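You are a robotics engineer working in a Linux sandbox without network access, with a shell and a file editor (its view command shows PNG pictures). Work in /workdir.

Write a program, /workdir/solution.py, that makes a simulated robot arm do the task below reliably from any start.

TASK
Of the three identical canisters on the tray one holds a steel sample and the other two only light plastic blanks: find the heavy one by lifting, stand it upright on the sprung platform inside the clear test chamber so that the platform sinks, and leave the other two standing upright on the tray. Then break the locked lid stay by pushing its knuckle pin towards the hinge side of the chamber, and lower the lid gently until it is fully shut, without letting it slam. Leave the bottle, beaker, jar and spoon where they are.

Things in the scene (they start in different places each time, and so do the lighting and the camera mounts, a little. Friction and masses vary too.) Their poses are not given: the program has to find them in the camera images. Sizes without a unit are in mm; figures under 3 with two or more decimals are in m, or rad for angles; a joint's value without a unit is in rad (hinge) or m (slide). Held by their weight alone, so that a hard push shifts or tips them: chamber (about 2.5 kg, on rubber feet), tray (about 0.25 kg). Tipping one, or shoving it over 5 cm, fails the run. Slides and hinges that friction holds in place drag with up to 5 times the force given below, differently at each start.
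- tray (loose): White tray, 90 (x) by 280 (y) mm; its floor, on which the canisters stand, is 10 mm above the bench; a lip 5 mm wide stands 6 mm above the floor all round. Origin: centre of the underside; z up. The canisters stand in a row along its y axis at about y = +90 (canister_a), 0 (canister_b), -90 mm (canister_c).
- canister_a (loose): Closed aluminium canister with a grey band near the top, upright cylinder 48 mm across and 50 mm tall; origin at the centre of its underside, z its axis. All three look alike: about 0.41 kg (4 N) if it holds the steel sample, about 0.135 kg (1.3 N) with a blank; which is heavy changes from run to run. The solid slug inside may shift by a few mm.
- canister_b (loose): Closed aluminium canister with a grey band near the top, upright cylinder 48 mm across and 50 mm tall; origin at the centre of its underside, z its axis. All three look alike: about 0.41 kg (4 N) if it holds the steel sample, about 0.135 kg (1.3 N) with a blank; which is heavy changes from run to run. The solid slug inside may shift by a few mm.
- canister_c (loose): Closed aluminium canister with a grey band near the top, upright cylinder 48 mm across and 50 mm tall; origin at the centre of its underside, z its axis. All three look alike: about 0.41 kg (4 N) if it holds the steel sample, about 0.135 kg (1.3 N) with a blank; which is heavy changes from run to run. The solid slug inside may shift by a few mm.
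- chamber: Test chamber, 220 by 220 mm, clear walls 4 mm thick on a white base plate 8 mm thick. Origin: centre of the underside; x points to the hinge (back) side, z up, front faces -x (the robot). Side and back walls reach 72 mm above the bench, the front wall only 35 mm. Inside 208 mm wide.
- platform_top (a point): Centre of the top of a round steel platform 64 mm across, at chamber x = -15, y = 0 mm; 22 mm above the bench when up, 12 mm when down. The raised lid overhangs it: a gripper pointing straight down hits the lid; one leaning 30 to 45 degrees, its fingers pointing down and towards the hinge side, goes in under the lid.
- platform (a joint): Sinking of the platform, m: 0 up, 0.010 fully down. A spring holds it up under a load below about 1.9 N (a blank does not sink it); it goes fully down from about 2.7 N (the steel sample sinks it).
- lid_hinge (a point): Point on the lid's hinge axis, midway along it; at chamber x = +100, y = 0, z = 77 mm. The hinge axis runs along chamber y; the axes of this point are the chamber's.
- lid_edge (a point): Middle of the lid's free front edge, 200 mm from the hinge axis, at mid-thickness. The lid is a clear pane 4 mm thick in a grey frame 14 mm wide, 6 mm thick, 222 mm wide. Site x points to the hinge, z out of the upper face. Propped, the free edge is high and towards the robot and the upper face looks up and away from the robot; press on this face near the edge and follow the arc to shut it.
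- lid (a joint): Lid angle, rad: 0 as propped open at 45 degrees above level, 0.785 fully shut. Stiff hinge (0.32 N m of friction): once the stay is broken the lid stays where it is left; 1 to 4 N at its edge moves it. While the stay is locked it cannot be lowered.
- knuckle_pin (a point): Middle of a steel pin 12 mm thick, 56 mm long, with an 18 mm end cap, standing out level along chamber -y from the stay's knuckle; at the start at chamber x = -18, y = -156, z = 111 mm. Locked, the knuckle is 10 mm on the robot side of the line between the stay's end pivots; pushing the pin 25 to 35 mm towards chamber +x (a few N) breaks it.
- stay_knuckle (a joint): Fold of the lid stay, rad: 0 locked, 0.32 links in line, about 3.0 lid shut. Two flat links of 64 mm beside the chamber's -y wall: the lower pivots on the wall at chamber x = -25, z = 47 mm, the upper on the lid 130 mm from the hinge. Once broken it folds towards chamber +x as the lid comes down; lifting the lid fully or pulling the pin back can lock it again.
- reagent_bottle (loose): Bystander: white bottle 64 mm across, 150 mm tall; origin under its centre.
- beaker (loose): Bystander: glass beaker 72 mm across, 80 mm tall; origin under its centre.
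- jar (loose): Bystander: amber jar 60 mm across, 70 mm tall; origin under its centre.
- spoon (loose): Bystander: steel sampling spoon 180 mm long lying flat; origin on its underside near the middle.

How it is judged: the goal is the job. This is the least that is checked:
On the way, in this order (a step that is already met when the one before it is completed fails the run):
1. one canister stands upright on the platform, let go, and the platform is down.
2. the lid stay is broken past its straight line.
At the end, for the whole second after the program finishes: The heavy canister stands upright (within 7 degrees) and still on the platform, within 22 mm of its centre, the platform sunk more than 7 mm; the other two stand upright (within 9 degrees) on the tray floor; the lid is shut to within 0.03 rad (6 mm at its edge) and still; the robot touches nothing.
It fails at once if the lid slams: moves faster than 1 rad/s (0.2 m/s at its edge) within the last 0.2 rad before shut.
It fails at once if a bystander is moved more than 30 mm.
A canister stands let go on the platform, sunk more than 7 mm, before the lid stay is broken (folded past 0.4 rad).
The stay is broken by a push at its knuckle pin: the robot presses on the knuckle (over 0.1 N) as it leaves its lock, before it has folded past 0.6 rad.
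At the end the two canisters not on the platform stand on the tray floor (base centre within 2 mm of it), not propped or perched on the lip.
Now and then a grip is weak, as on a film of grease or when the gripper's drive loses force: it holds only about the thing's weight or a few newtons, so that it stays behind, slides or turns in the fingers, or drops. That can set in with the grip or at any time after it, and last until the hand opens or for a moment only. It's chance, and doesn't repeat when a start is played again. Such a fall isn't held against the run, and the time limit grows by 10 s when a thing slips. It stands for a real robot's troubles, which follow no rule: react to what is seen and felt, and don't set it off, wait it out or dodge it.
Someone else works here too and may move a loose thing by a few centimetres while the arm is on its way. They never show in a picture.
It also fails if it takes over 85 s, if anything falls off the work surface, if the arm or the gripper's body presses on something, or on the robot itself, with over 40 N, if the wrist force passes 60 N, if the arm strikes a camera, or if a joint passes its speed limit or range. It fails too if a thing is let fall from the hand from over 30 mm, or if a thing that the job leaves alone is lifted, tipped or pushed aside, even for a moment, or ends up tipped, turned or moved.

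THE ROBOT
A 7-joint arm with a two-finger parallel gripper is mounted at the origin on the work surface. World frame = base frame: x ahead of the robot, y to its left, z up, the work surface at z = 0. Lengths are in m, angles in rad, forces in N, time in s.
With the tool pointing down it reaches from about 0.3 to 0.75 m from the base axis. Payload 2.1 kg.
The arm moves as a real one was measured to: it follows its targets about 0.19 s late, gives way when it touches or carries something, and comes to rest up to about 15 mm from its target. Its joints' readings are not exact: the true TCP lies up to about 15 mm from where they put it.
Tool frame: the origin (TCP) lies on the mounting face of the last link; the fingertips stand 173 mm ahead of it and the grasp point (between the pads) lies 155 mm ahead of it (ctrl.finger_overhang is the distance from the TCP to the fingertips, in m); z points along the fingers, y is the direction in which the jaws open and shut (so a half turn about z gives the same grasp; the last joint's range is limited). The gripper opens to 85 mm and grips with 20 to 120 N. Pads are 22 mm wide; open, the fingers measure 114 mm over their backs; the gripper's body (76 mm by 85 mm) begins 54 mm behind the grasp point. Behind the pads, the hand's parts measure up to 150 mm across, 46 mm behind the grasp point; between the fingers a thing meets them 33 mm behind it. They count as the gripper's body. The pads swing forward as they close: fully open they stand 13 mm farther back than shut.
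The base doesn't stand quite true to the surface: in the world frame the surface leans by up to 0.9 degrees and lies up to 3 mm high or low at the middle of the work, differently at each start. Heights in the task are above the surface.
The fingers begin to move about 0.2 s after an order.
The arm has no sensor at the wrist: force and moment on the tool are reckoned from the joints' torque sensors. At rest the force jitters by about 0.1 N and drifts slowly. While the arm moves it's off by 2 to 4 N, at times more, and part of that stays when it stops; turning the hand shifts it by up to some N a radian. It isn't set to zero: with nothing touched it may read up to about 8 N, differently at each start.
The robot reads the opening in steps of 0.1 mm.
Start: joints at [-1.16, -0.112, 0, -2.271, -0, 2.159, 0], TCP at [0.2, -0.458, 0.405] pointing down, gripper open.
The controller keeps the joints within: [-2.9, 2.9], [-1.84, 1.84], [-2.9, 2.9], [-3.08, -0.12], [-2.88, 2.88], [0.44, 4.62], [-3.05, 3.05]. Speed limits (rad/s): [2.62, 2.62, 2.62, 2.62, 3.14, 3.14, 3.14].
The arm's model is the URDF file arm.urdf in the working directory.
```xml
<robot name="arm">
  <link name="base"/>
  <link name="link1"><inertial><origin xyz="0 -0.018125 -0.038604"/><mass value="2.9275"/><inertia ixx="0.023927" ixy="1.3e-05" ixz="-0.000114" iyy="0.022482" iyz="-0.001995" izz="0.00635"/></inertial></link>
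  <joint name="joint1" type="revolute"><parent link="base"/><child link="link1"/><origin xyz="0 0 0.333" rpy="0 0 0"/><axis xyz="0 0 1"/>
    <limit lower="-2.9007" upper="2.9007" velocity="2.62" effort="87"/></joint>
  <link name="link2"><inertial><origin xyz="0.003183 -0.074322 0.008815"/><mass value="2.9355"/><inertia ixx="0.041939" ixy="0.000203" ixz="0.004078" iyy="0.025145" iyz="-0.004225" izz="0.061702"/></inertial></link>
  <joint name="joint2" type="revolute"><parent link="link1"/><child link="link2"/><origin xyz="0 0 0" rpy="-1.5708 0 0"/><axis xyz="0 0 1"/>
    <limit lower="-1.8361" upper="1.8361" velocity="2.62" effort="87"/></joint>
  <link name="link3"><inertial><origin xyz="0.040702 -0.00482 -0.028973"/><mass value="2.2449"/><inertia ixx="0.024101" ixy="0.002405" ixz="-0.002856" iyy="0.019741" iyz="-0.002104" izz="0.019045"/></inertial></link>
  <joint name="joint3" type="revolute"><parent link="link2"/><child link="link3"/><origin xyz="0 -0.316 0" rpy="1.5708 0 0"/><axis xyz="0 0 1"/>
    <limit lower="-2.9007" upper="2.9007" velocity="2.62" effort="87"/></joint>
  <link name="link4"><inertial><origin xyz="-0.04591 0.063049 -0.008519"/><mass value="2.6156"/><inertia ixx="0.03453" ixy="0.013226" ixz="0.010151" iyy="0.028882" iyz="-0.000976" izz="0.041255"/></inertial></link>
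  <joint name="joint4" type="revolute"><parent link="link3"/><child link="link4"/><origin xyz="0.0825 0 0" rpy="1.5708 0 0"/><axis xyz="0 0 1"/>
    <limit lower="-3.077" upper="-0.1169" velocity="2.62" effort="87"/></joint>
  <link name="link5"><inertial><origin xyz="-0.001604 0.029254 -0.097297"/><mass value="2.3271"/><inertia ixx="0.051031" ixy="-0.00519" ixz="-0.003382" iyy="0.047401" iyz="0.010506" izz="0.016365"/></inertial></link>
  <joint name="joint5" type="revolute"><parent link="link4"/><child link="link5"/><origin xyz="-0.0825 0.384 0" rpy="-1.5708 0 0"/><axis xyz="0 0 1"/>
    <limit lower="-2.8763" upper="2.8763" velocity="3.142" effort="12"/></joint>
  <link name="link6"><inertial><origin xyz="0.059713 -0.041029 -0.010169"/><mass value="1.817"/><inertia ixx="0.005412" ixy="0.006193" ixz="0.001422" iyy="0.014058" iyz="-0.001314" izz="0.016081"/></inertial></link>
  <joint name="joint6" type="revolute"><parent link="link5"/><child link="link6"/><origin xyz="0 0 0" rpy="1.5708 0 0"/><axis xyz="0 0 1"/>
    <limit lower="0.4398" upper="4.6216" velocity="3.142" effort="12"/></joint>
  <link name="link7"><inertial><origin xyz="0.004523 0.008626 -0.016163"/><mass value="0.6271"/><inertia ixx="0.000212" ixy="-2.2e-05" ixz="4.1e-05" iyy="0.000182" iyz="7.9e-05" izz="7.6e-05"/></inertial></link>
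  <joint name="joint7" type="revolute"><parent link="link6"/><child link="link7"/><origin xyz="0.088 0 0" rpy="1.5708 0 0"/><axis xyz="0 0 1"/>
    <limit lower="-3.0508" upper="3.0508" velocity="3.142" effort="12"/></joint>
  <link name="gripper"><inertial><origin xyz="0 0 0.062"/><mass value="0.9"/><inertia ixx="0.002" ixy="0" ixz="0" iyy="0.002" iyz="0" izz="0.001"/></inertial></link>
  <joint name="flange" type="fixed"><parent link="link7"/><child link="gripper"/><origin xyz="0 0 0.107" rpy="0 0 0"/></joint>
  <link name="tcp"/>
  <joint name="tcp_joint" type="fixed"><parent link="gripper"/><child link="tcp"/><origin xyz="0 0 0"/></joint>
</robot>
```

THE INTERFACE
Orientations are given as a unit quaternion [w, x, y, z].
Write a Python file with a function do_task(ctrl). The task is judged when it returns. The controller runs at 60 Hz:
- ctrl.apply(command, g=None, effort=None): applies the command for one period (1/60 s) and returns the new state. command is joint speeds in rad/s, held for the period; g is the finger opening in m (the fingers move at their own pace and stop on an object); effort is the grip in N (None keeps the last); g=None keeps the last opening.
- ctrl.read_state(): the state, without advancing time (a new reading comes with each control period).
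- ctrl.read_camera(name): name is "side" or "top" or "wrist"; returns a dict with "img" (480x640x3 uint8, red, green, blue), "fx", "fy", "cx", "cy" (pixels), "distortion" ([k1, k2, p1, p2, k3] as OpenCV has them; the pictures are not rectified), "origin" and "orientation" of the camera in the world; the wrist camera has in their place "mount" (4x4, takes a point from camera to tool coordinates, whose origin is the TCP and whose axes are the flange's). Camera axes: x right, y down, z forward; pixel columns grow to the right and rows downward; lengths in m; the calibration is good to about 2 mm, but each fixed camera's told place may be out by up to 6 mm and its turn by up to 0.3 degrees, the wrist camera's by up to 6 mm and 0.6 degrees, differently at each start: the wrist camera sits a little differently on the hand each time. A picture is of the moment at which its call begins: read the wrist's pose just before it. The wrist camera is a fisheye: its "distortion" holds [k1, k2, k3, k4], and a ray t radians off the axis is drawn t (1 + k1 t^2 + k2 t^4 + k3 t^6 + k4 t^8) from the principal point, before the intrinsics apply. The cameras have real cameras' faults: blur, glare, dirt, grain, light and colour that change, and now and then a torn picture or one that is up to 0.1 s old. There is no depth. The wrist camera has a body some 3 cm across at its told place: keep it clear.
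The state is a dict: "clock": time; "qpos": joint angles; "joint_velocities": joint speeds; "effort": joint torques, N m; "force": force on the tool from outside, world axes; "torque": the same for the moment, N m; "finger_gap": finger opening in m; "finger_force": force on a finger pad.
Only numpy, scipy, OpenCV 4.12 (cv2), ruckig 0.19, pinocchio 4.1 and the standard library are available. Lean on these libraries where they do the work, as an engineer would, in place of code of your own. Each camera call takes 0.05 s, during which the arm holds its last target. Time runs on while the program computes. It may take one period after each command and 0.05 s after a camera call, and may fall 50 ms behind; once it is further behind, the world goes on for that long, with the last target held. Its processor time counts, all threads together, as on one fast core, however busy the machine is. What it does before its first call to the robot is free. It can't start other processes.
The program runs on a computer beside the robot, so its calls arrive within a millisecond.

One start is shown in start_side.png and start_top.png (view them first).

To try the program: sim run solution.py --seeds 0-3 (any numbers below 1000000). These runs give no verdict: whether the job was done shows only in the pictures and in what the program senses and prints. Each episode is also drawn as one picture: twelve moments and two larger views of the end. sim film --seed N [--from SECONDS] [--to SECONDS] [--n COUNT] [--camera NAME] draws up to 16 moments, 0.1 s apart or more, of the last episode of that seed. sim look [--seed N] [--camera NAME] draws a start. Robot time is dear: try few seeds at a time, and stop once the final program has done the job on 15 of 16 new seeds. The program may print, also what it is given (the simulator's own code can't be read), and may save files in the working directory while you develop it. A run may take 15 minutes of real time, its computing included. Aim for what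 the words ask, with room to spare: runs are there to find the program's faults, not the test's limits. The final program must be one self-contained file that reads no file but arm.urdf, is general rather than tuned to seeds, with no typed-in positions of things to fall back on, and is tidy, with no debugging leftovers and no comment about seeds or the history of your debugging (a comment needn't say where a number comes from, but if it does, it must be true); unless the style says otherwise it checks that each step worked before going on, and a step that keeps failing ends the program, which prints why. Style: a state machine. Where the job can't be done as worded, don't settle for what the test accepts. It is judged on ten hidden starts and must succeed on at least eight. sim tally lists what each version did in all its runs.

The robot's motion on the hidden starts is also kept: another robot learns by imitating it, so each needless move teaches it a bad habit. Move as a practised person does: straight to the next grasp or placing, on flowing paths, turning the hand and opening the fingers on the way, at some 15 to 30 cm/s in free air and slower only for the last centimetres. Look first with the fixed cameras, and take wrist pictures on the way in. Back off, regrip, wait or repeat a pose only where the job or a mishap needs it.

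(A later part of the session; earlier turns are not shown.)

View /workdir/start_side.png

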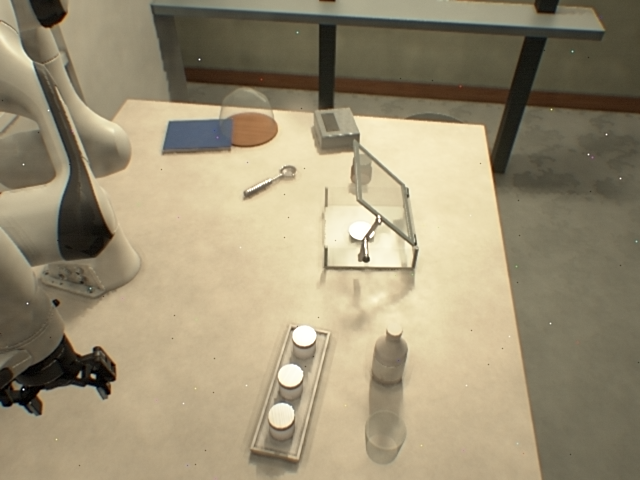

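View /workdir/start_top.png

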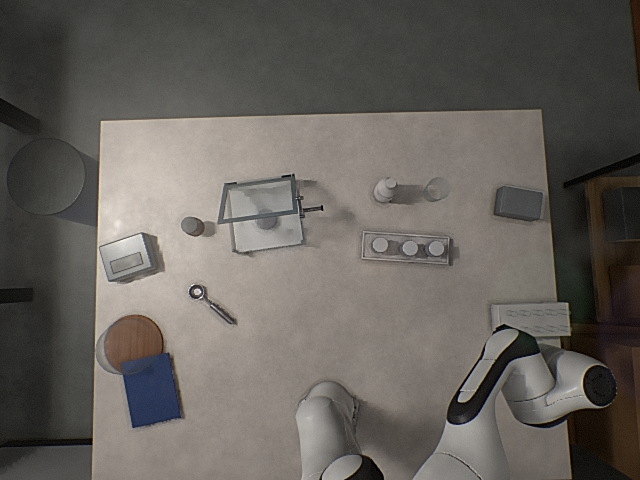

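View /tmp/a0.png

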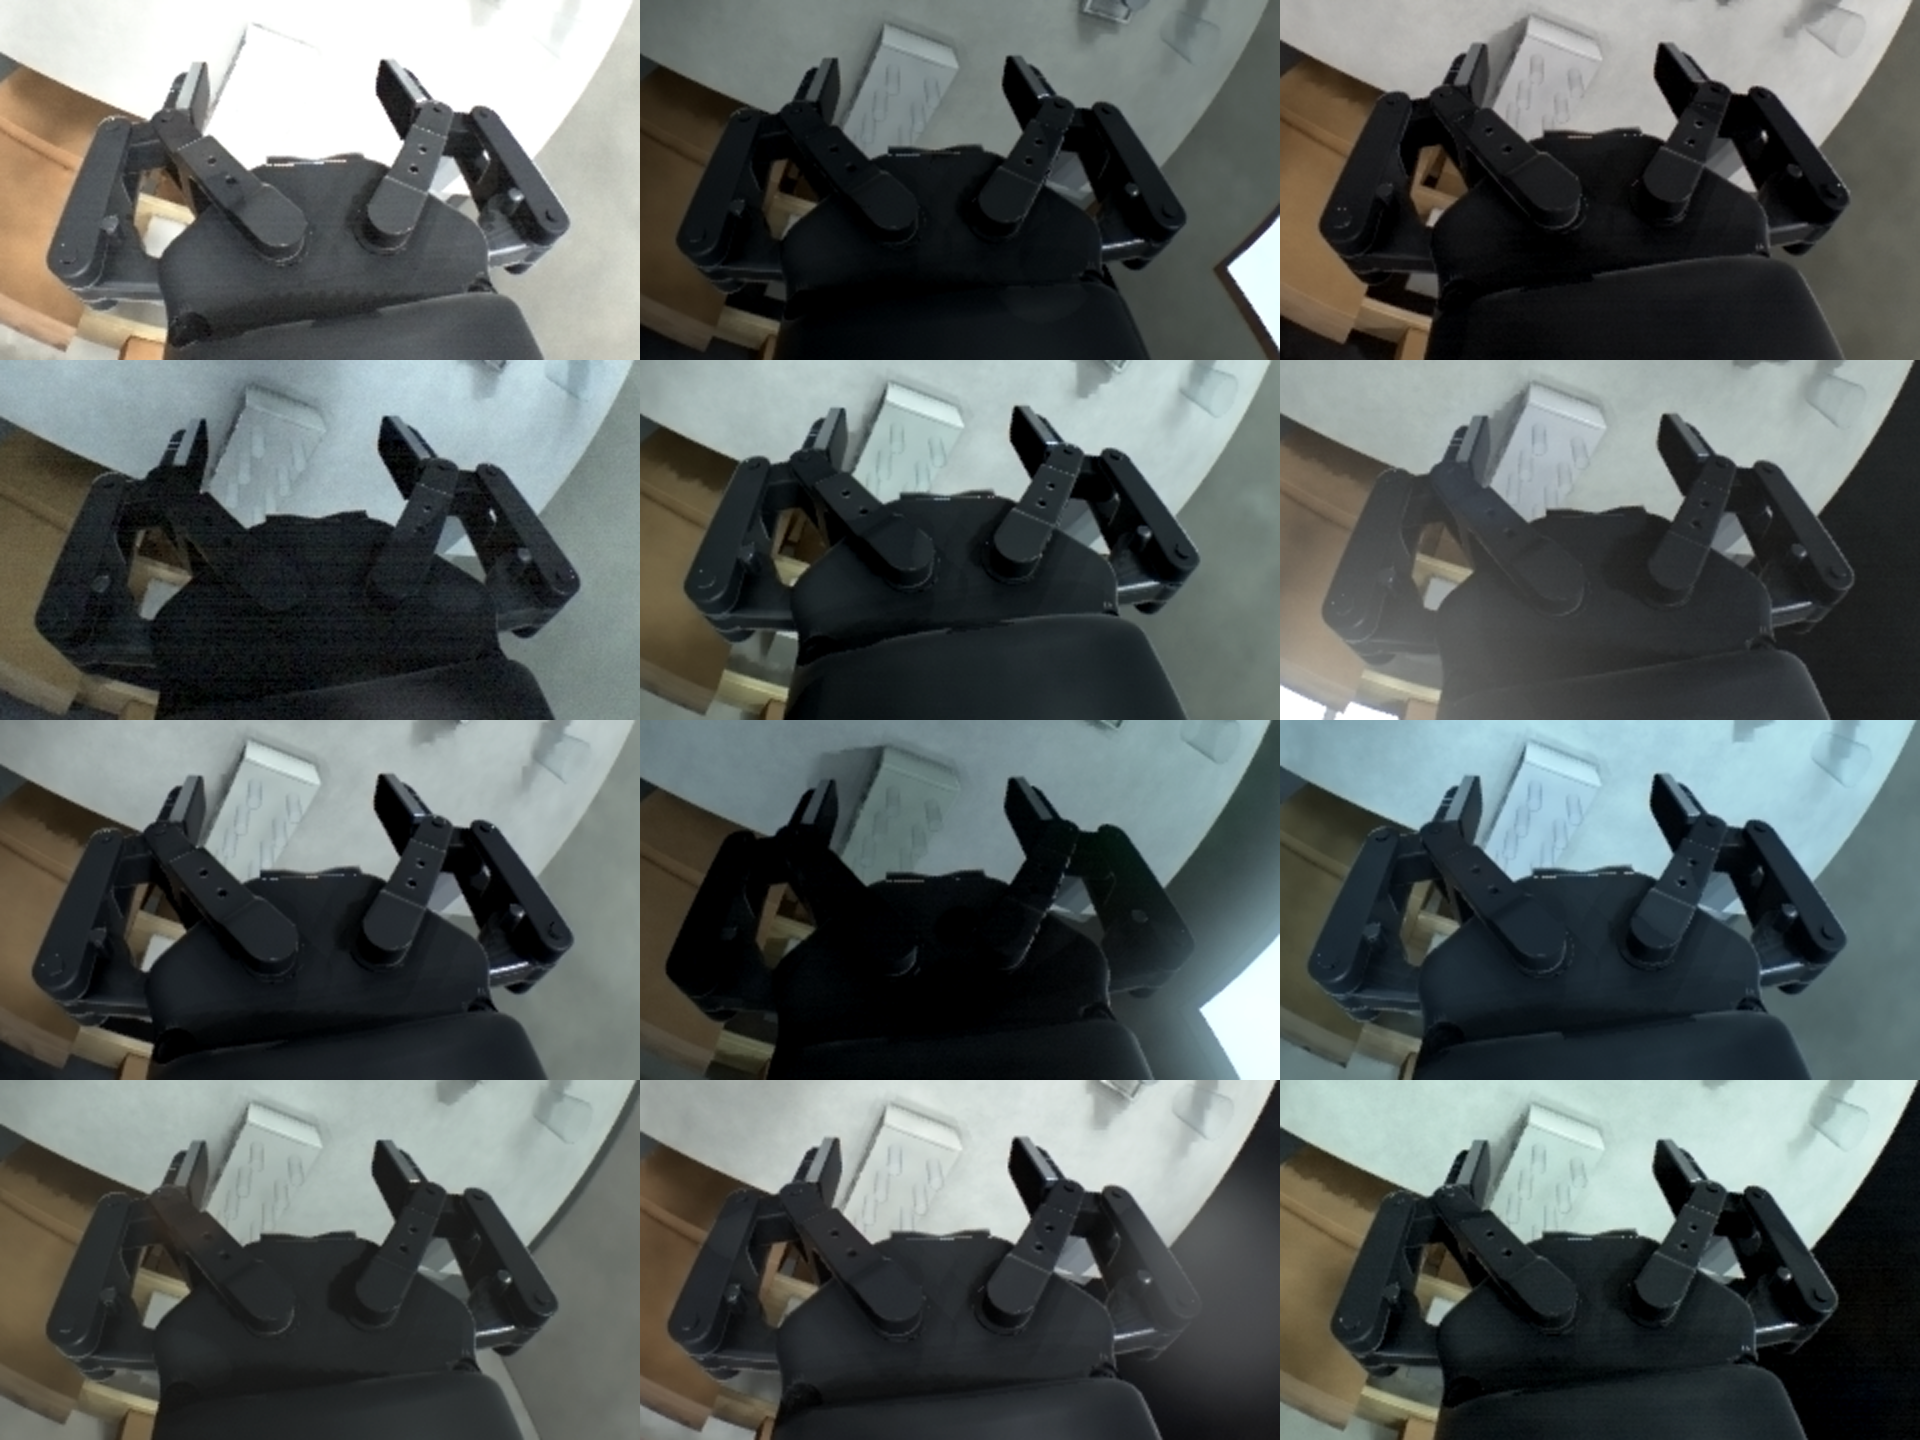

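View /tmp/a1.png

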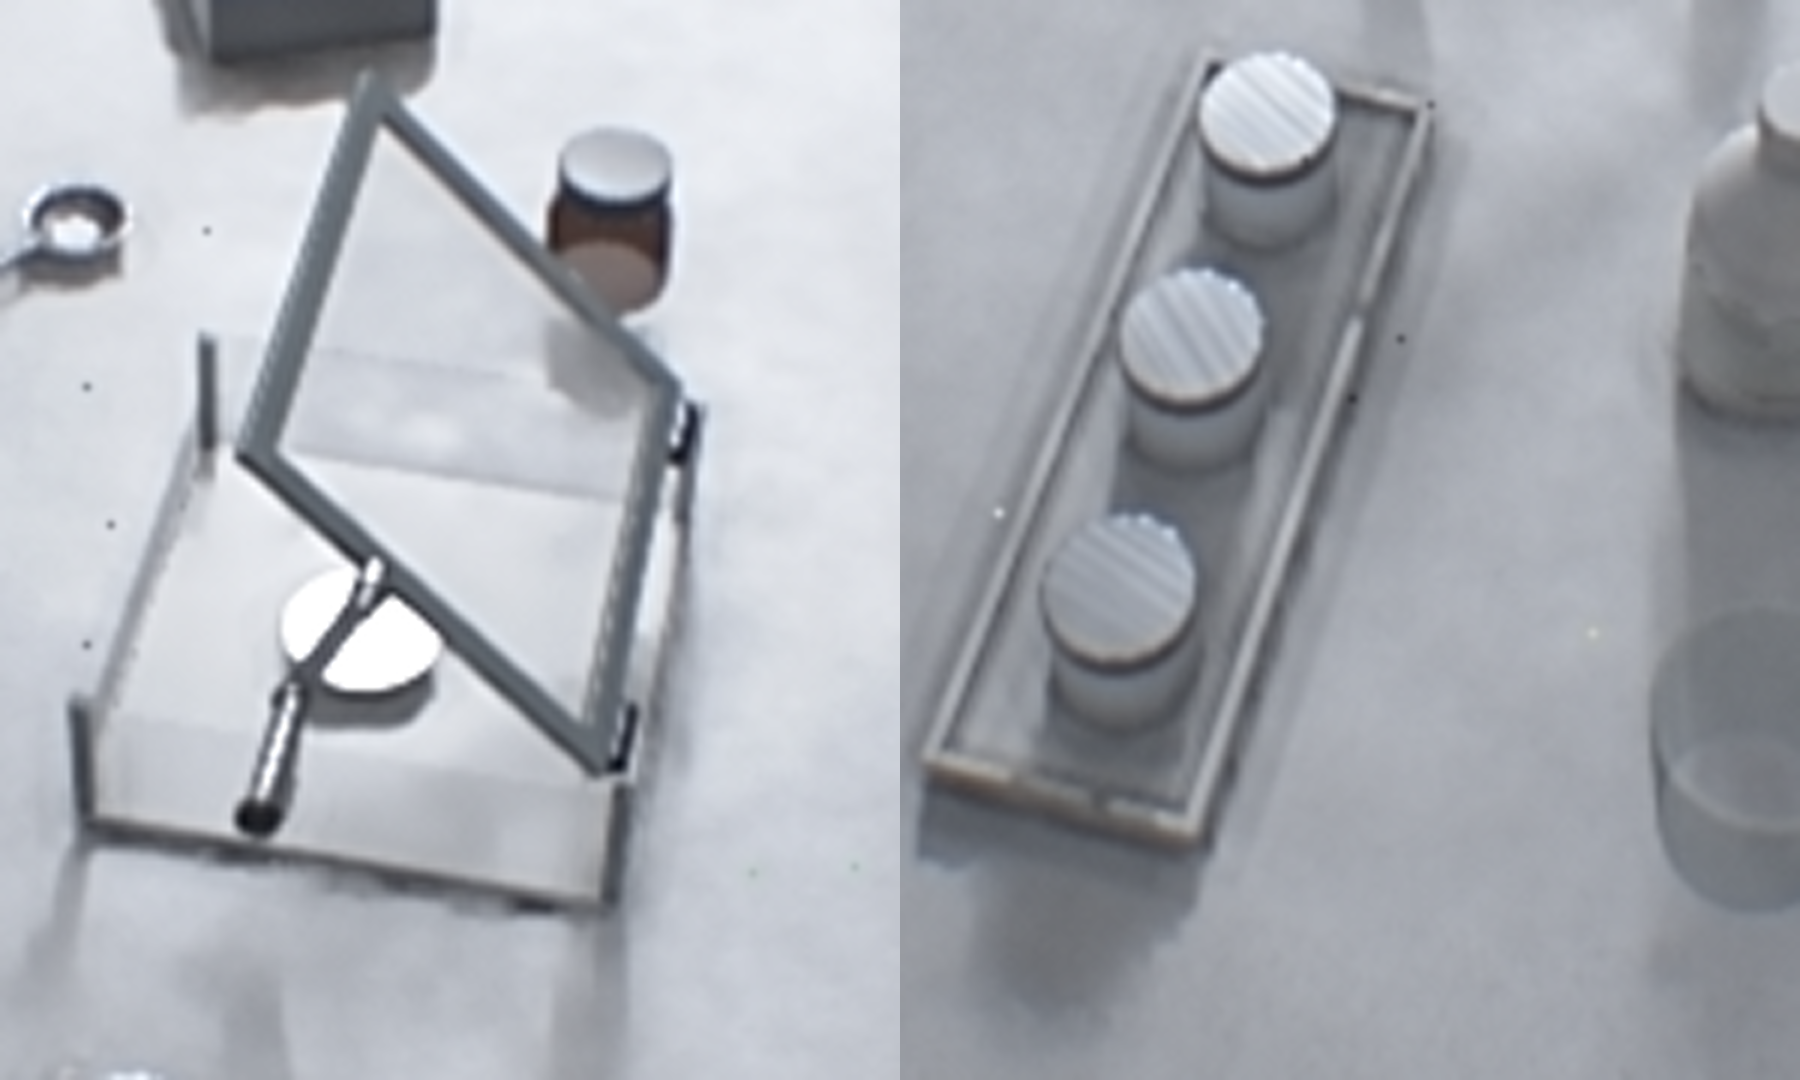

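```bash
cd /workdir; mkdir -p src; cat > src/a_head.py <<'E'
"""Weigh three canisters, load the heavy one into the test chamber, break the lid stay, shut the lid.

Things are found by matching the outlines of their models to image edges: first in the fixed
cameras, then, on the way in, in the wrist camera, which takes out the error of the arm's joint
readings. The job itself is the state machine in class Job.
"""
from collections import deque
from dataclasses import dataclass
from itertools import product

import cv2
import numpy as np
import pinocchio as pin
import ruckig
from scipy.spatial.transform import Rotation

cv2.setNumThreads(1)

DT = 1 / 60
UP = np.array([0.0, 0.0, 1.0])

# The things, each in its own frame.
CAN_RADIUS, CAN_HEIGHT, CAN_PITCH = 0.024, 0.050, 0.090
TRAY_HALF, TRAY_FLOOR, TRAY_RIM, TRAY_LIP = np.array([0.045, 0.140]), 0.010, 0.016, 0.005
PLATFORM, PLATFORM_RADIUS, PLATFORM_TRAVEL = np.array([-0.015, 0.0, 0.022]), 0.032, 0.010
HINGE, LID_LENGTH, LID_HALF_WIDTH = np.array([0.100, 0.0, 0.077]), 0.200, 0.111
LID_SHUT = np.pi / 4
PIN, PIN_RADIUS, PIN_LENGTH = np.array([-0.018, -0.156, 0.111]), 0.006, 0.056
STAY_FOOT, STAY_LINK, STAY_ON_LID = np.array([-0.025, -0.156, 0.047]), 0.064, 0.130


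def rot_z(angle):
    return Rotation.from_rotvec([0.0, 0.0, angle]).as_matrix()


def unit(v):
    return v / np.maximum(np.linalg.norm(v, axis=-1, keepdims=True), 1e-12)


def to_world(frame, points):
    """Carry points out of a level frame (x, y, z, yaw)."""
    return points @ rot_z(frame[3]).T + frame[:3]


def to_local(frame, points):
    return (points - frame[:3]) @ rot_z(frame[3])


def grid(*axes):
    return np.stack(np.meshgrid(*axes, indexing="ij"), -1).reshape(-1, len(axes))


def span(reach, step):
    n = round(reach / step)
    return np.arange(-n, n + 1) * step


E
cat > src/b_vision.py <<'E'
# ---------------------------------------------------------------- pictures

class View:
    """A picture with its camera's pose, and the edges in it."""

    def __init__(self, shot, camera_to_world=None):
        self.fisheye = "mount" in shot
        if not self.fisheye:
            camera_to_world = np.eye(4)
            camera_to_world[:3, :3] = Rotation.from_quat(np.roll(shot["orientation"], -1)).as_matrix()
            camera_to_world[:3, 3] = shot["origin"]
        self.axes, self.eye = camera_to_world[:3, :3], camera_to_world[:3, 3]
        self.matrix = np.array([[shot["fx"], 0, shot["cx"]], [0, shot["fy"], shot["cy"]], [0, 0, 1]])
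        self.distortion = np.asarray(shot["distortion"], float)
        grey = cv2.cvtColor(shot["img"], cv2.COLOR_RGB2GRAY).astype(np.float32)
        self.tone = cv2.GaussianBlur(cv2.log(grey + 12), (0, 0), 0.8)
        self.gx = cv2.Sobel(self.tone, cv2.CV_32F, 1, 0, scale=1 / 8)
        self.gy = cv2.Sobel(self.tone, cv2.CV_32F, 0, 1, scale=1 / 8)
        middle = np.s_[120:360:4, 160:480:4]
        grain = np.median(np.hypot(self.gx[middle], self.gy[middle]))
        self.faint = float(max(2.5 * grain, 0.012))
        self._fields = {}

    def project(self, points):
        local = ((points - self.eye) @ self.axes).reshape(-1, 1, 3)
        local[..., 2] = np.maximum(local[..., 2], 1e-4)
        projector = cv2.fisheye.projectPoints if self.fisheye else cv2.projectPoints
        pixels = projector(local, np.zeros(3), np.zeros(3), self.matrix, self.distortion)[0]
        return pixels.reshape(-1, 2)

    def edge_field(self, blur):
        """Edge direction as a doubled angle (so light-dark equals dark-light), strength saturating at 1."""
        if 0 not in self._fields:
            xx, yy = self.gx * self.gx, self.gy * self.gy
            norm = xx + yy + self.faint ** 2
            self._fields[0] = cv2.merge([(xx - yy) / norm, 2 * self.gx * self.gy / norm])
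        if blur not in self._fields:
            self._fields[blur] = cv2.GaussianBlur(self._fields[0], (0, 0), blur)
        return self._fields[blur]


def sample(image, pixels):
    return cv2.remap(image, pixels.astype(np.float32), None, cv2.INTER_LINEAR)


# ---------------------------------------------------------------- outlines
# An outline is an array of rows (point, tangent). A model is a function of
# (parameters, eye) that gives the outline seen from that eye, in the world.

def line(a, b, count):
    a, b = np.asarray(a, float), np.asarray(b, float)
    along = (np.arange(count)[:, None] + 0.5) / count
    return np.hstack([a + along * (b - a), np.tile(unit(b - a), (count, 1))])


def arc(centre, radius, angles):
    c, s, zero = np.cos(angles), np.sin(angles), np.zeros_like(angles)
    return np.hstack([centre + radius * np.stack([c, s, zero], 1), np.stack([-s, c, zero], 1)])


def bar(a, b, eye, count, half_sides=None, radius=0.0):
    """The two silhouette edges of a square-edged or round bar."""
    axis = line(a, b, count)
    across = unit(np.cross(axis[0, 3:], axis[0, :3] - eye))
    offset = radius * across
    if half_sides is not None:
        offset = np.sign(half_sides @ across) @ half_sides
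    offset = np.r_[offset, 0, 0, 0]
    return np.vstack([axis + offset, axis - offset])


def placed(frame, parts):
    outline, turn = np.vstack(parts), rot_z(frame[3])
    return np.hstack([outline[:, :3] @ turn.T + frame[:3], outline[:, 3:] @ turn.T])


def lid_axes(angle):
    """Directions from the hinge to the free edge and out of the upper face."""
    slope = LID_SHUT - angle
    return np.array([-np.cos(slope), 0, np.sin(slope)]), np.array([np.sin(slope), 0, np.cos(slope)])


def lid_parts(angle, eye):
    out, normal = lid_axes(angle)
    side = np.array([0.0, 1.0, 0.0])
    near, far, wide = HINGE + 0.007 * out, HINGE + (LID_LENGTH - 0.007) * out, (LID_HALF_WIDTH - 0.007) * side
    crosswise, lengthwise = np.array([0.007 * out, 0.003 * normal]), np.array([0.007 * side, 0.003 * normal])
    return [bar(far - 0.9 * wide, far + 0.9 * wide, eye, 12, crosswise),
            bar(near + wide + 0.01 * out, far + wide - 0.01 * out, eye, 10, lengthwise),
            bar(near - wide + 0.01 * out, far - wide - 0.01 * out, eye, 10, lengthwise),
            bar(near - 0.5 * wide, near + 0.5 * wide, eye, 5, crosswise)]


def pin_parts(centre, eye, count):
    half = np.array([0.0, PIN_LENGTH / 2 - 0.003, 0.0])
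    return [bar(centre - half, centre + half, eye, count, radius=PIN_RADIUS)]


def post_parts(eye):
    section = np.array([[0.003, 0, 0], [0, 0.003, 0]])
    return [bar([x, y, 0.012], [x, y, 0.068], eye, 4, section)
            for x, y in product((-0.107, 0.107), repeat=2)]


def chamber_model(frame, eye):
    """The chamber with its lid propped; parameters (x, y, z, yaw)."""
    eye = to_local(frame, eye)
    return placed(frame, lid_parts(0.0, eye) + post_parts(eye) + pin_parts(PIN, eye, 4))


def tray_model(frame, eye):
    """Outer and inner edge of the tray's lip; parameters (x, y, z, yaw)."""
    parts = []
    for x, y in (TRAY_HALF, TRAY_HALF - TRAY_LIP):
        for s in (-1, 1):
            parts += [line([s * x, -y, TRAY_RIM], [s * x, y, TRAY_RIM], 12),
                      line([-x, s * y, TRAY_RIM], [x, s * y, TRAY_RIM], 6)]
    return placed(frame, parts)


def can_model(base, eye):
    """An upright canister: top rim, both flanks, near half of the foot; parameters (x, y, z)."""
    towards = eye - base
    bearing = np.arctan2(towards[1], towards[0])
    graze = np.arccos(min(CAN_RADIUS / np.hypot(*towards[:2]), 1.0))
    parts = [arc(base + CAN_HEIGHT * UP, CAN_RADIUS, bearing + np.linspace(0, 2 * np.pi, 32, endpoint=False)),
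             arc(base, CAN_RADIUS, bearing + graze * np.linspace(-0.85, 0.85, 8))]
    for foot in arc(base, CAN_RADIUS, bearing + np.array([-graze, graze]))[:, :3]:
        parts.append(line(foot, foot + CAN_HEIGHT * UP, 6))
    return np.vstack(parts)


# ---------------------------------------------------------------- matching

class Sighting:
    """A model's outline in one view, linearised in the parameters."""

    def __init__(self, view, model, params):
        self.view = view
        outline = model(params, view.eye)
        nudged = [model(params + 1e-4 * e, view.eye)[:, :3] for e in np.eye(len(params))]
        points = np.vstack([outline[:, :3], outline[:, :3] + 1e-4 * outline[:, 3:], *nudged])
        pixels, ahead, *moved = view.project(points).reshape(-1, len(outline), 2)
        self.pixels = pixels
        self.normals = unit(ahead - pixels)[:, ::-1] * [1, -1]
        self.slopes = (np.array(moved) - pixels) / 1e-4

    def scores(self, steps, blur=0):
        """Mean edge agreement (1 at best, about 0 by chance) for each row of parameter steps."""
        moves = steps.astype(np.float32) @ self.slopes.reshape(len(self.slopes), -1).astype(np.float32)
        pixels = self.pixels.astype(np.float32) + moves.reshape(len(steps), -1, 2)
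        nx, ny = self.normals.T
        wanted = np.stack([nx * nx - ny * ny, 2 * nx * ny], 1).astype(np.float32)
        found = sample(self.view.edge_field(blur), pixels)
        return found.reshape(len(steps), -1) @ wanted.ravel() / len(wanted)

    def gaps(self, reach):
        """Distance along each normal to the best edge within reach (pixels), and a weight for it."""
        offsets = span(reach, 0.25)
        pixels = self.pixels[:, None] + offsets[:, None] * self.normals[:, None]
        gx, gy = sample(self.view.gx, pixels), sample(self.view.gy, pixels)
        across = np.abs(gx * self.normals[:, :1] + gy * self.normals[:, 1:])
        peak = np.zeros_like(across)
        peak[:, 1:-1] = across[:, 1:-1] * (across[:, 1:-1] >= np.maximum(across[:, :-2], across[:, 2:]))
        quality = peak ** 4 / (gx ** 2 + gy ** 2 + self.view.faint ** 2) ** 2
        best = np.argmax(quality * np.sqrt(peak) * np.exp(-(offsets / reach) ** 2), 1)
        return offsets[best], quality[np.arange(len(best)), best]


def best_step(view, model, params, steps, blur):
    scores = Sighting(view, model, params).scores(steps, blur)
    return params + steps[np.argmax(scores)], scores.max()


def refine(view, model, params, spread, reaches=(3, 2, 2)):
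    """Robust Gauss-Newton fit to the nearest edges, held loosely (by spread) to the first guess."""
    guess, prior = params, np.diag(np.asarray(spread, float) ** -2)
    for reach in reaches:
        sighting = Sighting(view, model, params)
        gaps, quality = sighting.gaps(reach)
        jacobian = np.einsum("knd,nd->nk", sighting.slopes, sighting.normals)
        step = np.zeros(len(params))
        for scale in (reach, 1.0, 0.7):
            weighted = jacobian.T * quality / (1 + ((gaps - jacobian @ step) / scale) ** 2)
            step = np.linalg.solve(weighted @ jacobian + prior, weighted @ gaps + prior @ (guess - params))
        params = params + step
    return params, float(sighting.scores(step[None])[0])


E
cat > ov.py <<'E'
import cv2,numpy as np
def overlay(shot,view,items,box=None,s=3,margin=25):
    px=[view.project(m(np.asarray(p,float),view.eye)[:,:3]) for m,p in items]
    if box is None:
        a=np.vstack(px); lo=np.maximum(a.min(0)-margin,0).astype(int); hi=np.minimum(a.max(0)+margin,[640,480]).astype(int); box=(*lo,*hi)
    im=shot['img'][box[1]:box[3],box[0]:box[2],::-1].astype('f4')
    im=np.clip(im*255/max(np.percentile(im,99),1),0,255).astype('u1')
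    im=cv2.resize(im,None,fx=s,fy=s,interpolation=cv2.INTER_CUBIC)
    for k,p in enumerate(px):
        for u in p:
            u=((u-box[:2]+.5)*s-.5)
            if np.abs(u).max()<5000: cv2.circle(im,tuple(int(round(v)) for v in u),1,[(0,0,255),(0,255,0),(255,0,0),(0,255,255),(255,0,255)][k%5],-1)
    return im
def tile(ims,n,f):
    h=max(i.shape[0] for i in ims);w=max(i.shape[1] for i in ims)
    o=np.zeros((h*((len(ims)+n-1)//n),w*n,3),'u1')
    for k,i in enumerate(ims): o[k//n*h:k//n*h+i.shape[0],k%n*w:k%n*w+i.shape[1]]=i
    cv2.imwrite(f,o)
E
cat > src/c_survey.py <<'E'
def sweep(view, model, yaws, step, blur, count):
    """The best few level frames for a model anywhere within the arm's reach."""
    tile = 0.16
    steps = grid(span(tile / 2, step), span(tile / 2, step), [0.0], [0.0])
    found = []
    for x, y in grid(np.arange(0.3 + tile / 2, 0.76, tile), span(0.4, tile)):
        found.append(max((best_step(view, model, np.array([x, y, 0.0, yaw]), steps, blur) for yaw in yaws),
                         key=lambda match: match[1]))
    return [frame for frame, _ in sorted(found, key=lambda match: -match[1])[:count]]


def match_frame(view, model, frame, reach):
    steps = grid(span(reach, 0.003), span(reach, 0.003), [0.0], span(0.09, 0.03))
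    frame, _ = best_step(view, model, frame, steps, 1.0)
    return refine(view, model, frame, [0.01, 0.01, 1e-4, 0.1])


E
cat > t1.py <<'E'
exec(open('src/a_head.py').read()+open('src/b_vision.py').read()+open('src/c_survey.py').read())
import pickle,glob,time
from ov import *
np.set_printoptions(precision=4,suppress=True,linewidth=160)
ims=[]
for f in sorted(glob.glob('data/s*.pkl')):
    d=pickle.load(open(f,'rb')); t=time.process_time()
    V=[View(d[c][0]) for c in ('top','side')]
    out=[]
    for model in (chamber_model,tray_model):
        c=sweep(V[0],model,span(.4,.1),.008,1.5,3)
        r=[[match_frame(v,model,k,.018) for v in V] for k in c]
        r.sort(key=lambda a:-a[0][1]-a[1][1])
        print(f,r[0][0][0],r[0][1][0]-r[0][0][0],np.array([[b[1] for b in a] for a in r]).round(2).tolist(),round(time.process_time()-t,2),round(V[0].faint,3),round(V[1].faint,3))
        out.append(r[0])
    if len(ims)<8:
      for i,c in enumerate(('top','side')):
        ims.append(overlay(d[c][0],V[i],[(chamber_model,out[0][i][0]),(tray_model,out[1][i][0])],s=3,margin=8) if i==0 else np.rot90(overlay(d[c][0],V[i],[(chamber_model,out[0][i][0]),(tray_model,out[1][i][0])],s=3,margin=8)))
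tile(ims,2,'/tmp/a.png')
E
OMP_NUM_THREADS=1 python3 t1.py
```

View /tmp/a.png

```text
data/s0.pkl [ 0.5949  0.1417  0.     -0.1538] [-0.0079  0.0025 -0.      0.002 ] [[0.67, 0.84], [0.29, 0.35], [0.29, 0.35]] 0.58 0.018 0.012
data/s0.pkl [ 0.4889 -0.2189 -0.      0.1026] [-0.002  -0.0028  0.     -0.0114] [[0.7, 0.72], [0.69, 0.7], [0.4, 0.3]] 0.77 0.018 0.012
data/s18052.pkl [ 0.6101  0.137  -0.     -0.1117] [-0.0059  0.0093  0.     -0.    ] [[0.7, 0.85], [0.7, 0.85], [0.25, 0.35]] 0.55 0.019 0.016
data/s18052.pkl [ 0.4658 -0.2634 -0.      0.13  ] [0.0001 0.009  0.     0.0086] [[0.61, 0.74], [0.57, 0.74], [0.51, 0.41]] 0.73 0.019 0.016
data/s28006.pkl [ 0.5978  0.1814 -0.     -0.0686] [-0.0029  0.0078 -0.      0.0017] [[0.72, 0.75], [0.72, 0.63], [0.29, 0.11]] 0.55 0.017 0.012
data/s28006.pkl [ 0.4354 -0.244   0.     -0.1851] [ 0.0067 -0.0044  0.      0.0082] [[0.71, 0.69], [0.71, 0.69], [0.41, 0.26]] 0.73 0.017 0.012
data/s31558.pkl [ 0.583   0.1463 -0.     -0.0436] [ 0.0058  0.0094  0.     -0.003 ] [[0.7, 0.86], [0.28, 0.37], [0.3, 0.19]] 0.55 0.03 0.012
data/s31558.pkl [ 0.5037 -0.2335  0.     -0.0736] [0.005  0.0068 0.     0.0016] [[0.56, 0.76], [0.55, 0.76], [0.53, 0.34]] 0.73 0.03 0.012
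data/s47156.pkl [ 0.6069  0.1631 -0.     -0.1326] [-0.0033 -0.0022 -0.      0.006 ] [[0.67, 0.83], [0.67, 0.83], [0.29, 0.29]] 0.54 0.02 0.019
data/s47156.pkl [ 0.4715 -0.2443 -0.     -0.168 ] [ 0.0008 -0.0044  0.      0.0326] [[0.6, 0.71], [0.61, 0.66], [0.61, 0.62]] 0.73 0.02 0.019
data/s50886.pkl [ 0.6104  0.145  -0.      0.0769] [-0.0104 -0.0029  0.      0.0112] [[0.73, 0.8], [0.73, 0.79], [0.31, 0.15]] 0.54 0.024 0.012
data/s50886.pkl [ 0.4843 -0.2186 -0.      0.1703] [-0.0038  0.0029  0.      0.0002] [[0.65, 0.75], [0.64, 0.74], [0.4, 0.46]] 0.72 0.024 0.012
data/s66065.pkl [0.5531 0.1344 0.     0.0233] [ 0.002  -0.0012 -0.     -0.0023] [[0.67, 0.79], [0.27, 0.14], [0.27, 0.1]] 0.52 0.019 0.015
data/s66065.pkl [ 0.4386 -0.2502 -0.     -0.1966] [ 0.0159  0.0017 -0.      0.0572] [[0.65, 0.84], [0.65, 0.84], [0.6, 0.31]] 0.7 0.019 0.015
data/s68436.pkl [ 0.5751  0.202  -0.      0.1277] [ 0.0097 -0.0145  0.      0.0067] [[0.69, 0.78], [0.36, 0.15], [0.29, 0.09]] 0.55 0.018 0.013
data/s68436.pkl [ 0.4482 -0.2423  0.     -0.0198] [ 0.0065 -0.0051  0.     -0.0184] [[0.68, 0.87], [0.68, 0.87], [0.47, 0.39]] 0.74 0.018 0.013
data/s7495.pkl [ 0.5888  0.1893 -0.     -0.0852] [-0.0037  0.0076 -0.     -0.0053] [[0.76, 0.8], [0.21, 0.32], [0.25, 0.21]] 0.56 0.019 0.012
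data/s7495.pkl [ 0.4707 -0.2215 -0.      0.1739] [-0.009   0.0027  0.     -0.0459] [[0.58, 0.64], [0.5, 0.66], [0.56, 0.59]] 0.74 0.019 0.012
data/s84917.pkl [ 0.5714  0.1422  0.     -0.1307] [ 0.0014  0.0066 -0.     -0.0002] [[0.66, 0.85], [0.26, 0.23], [0.31, -0.02]] 0.52 0.029 0.012
data/s84917.pkl [ 0.474  -0.2277  0.     -0.1706] [ 0.0142 -0.0046  0.     -0.0055] [[0.46, 0.71], [0.48, 0.68], [0.55, 0.33]] 0.7 0.029 0.012
data/s87616.pkl [ 0.5704  0.1944 -0.      0.0761] [-0.0013 -0.0026 -0.      0.0081] [[0.72, 0.83], [0.29, 0.34], [0.37, 0.08]] 0.52 0.023 0.012
data/s87616.pkl [ 0.4952 -0.2538  0.     -0.0492] [ 0.0004  0.0012  0.     -0.0023] [[0.59, 0.78], [0.58, 0.78], [0.56, 0.41]] 0.7 0.023 0.012
data/s8972.pkl [ 0.5502  0.1591 -0.     -0.1408] [ 0.0062  0.0039 -0.     -0.0017] [[0.72, 0.79], [0.25, 0.11], [0.34, 0.02]] 0.52 0.012 0.023
data/s8972.pkl [ 0.4367 -0.2169 -0.     -0.1372] [ 0.0185  0.0008  0.     -0.0083] [[0.59, 0.64], [0.58, 0.64], [0.52, 0.35]] 0.7 0.012 0.023
```

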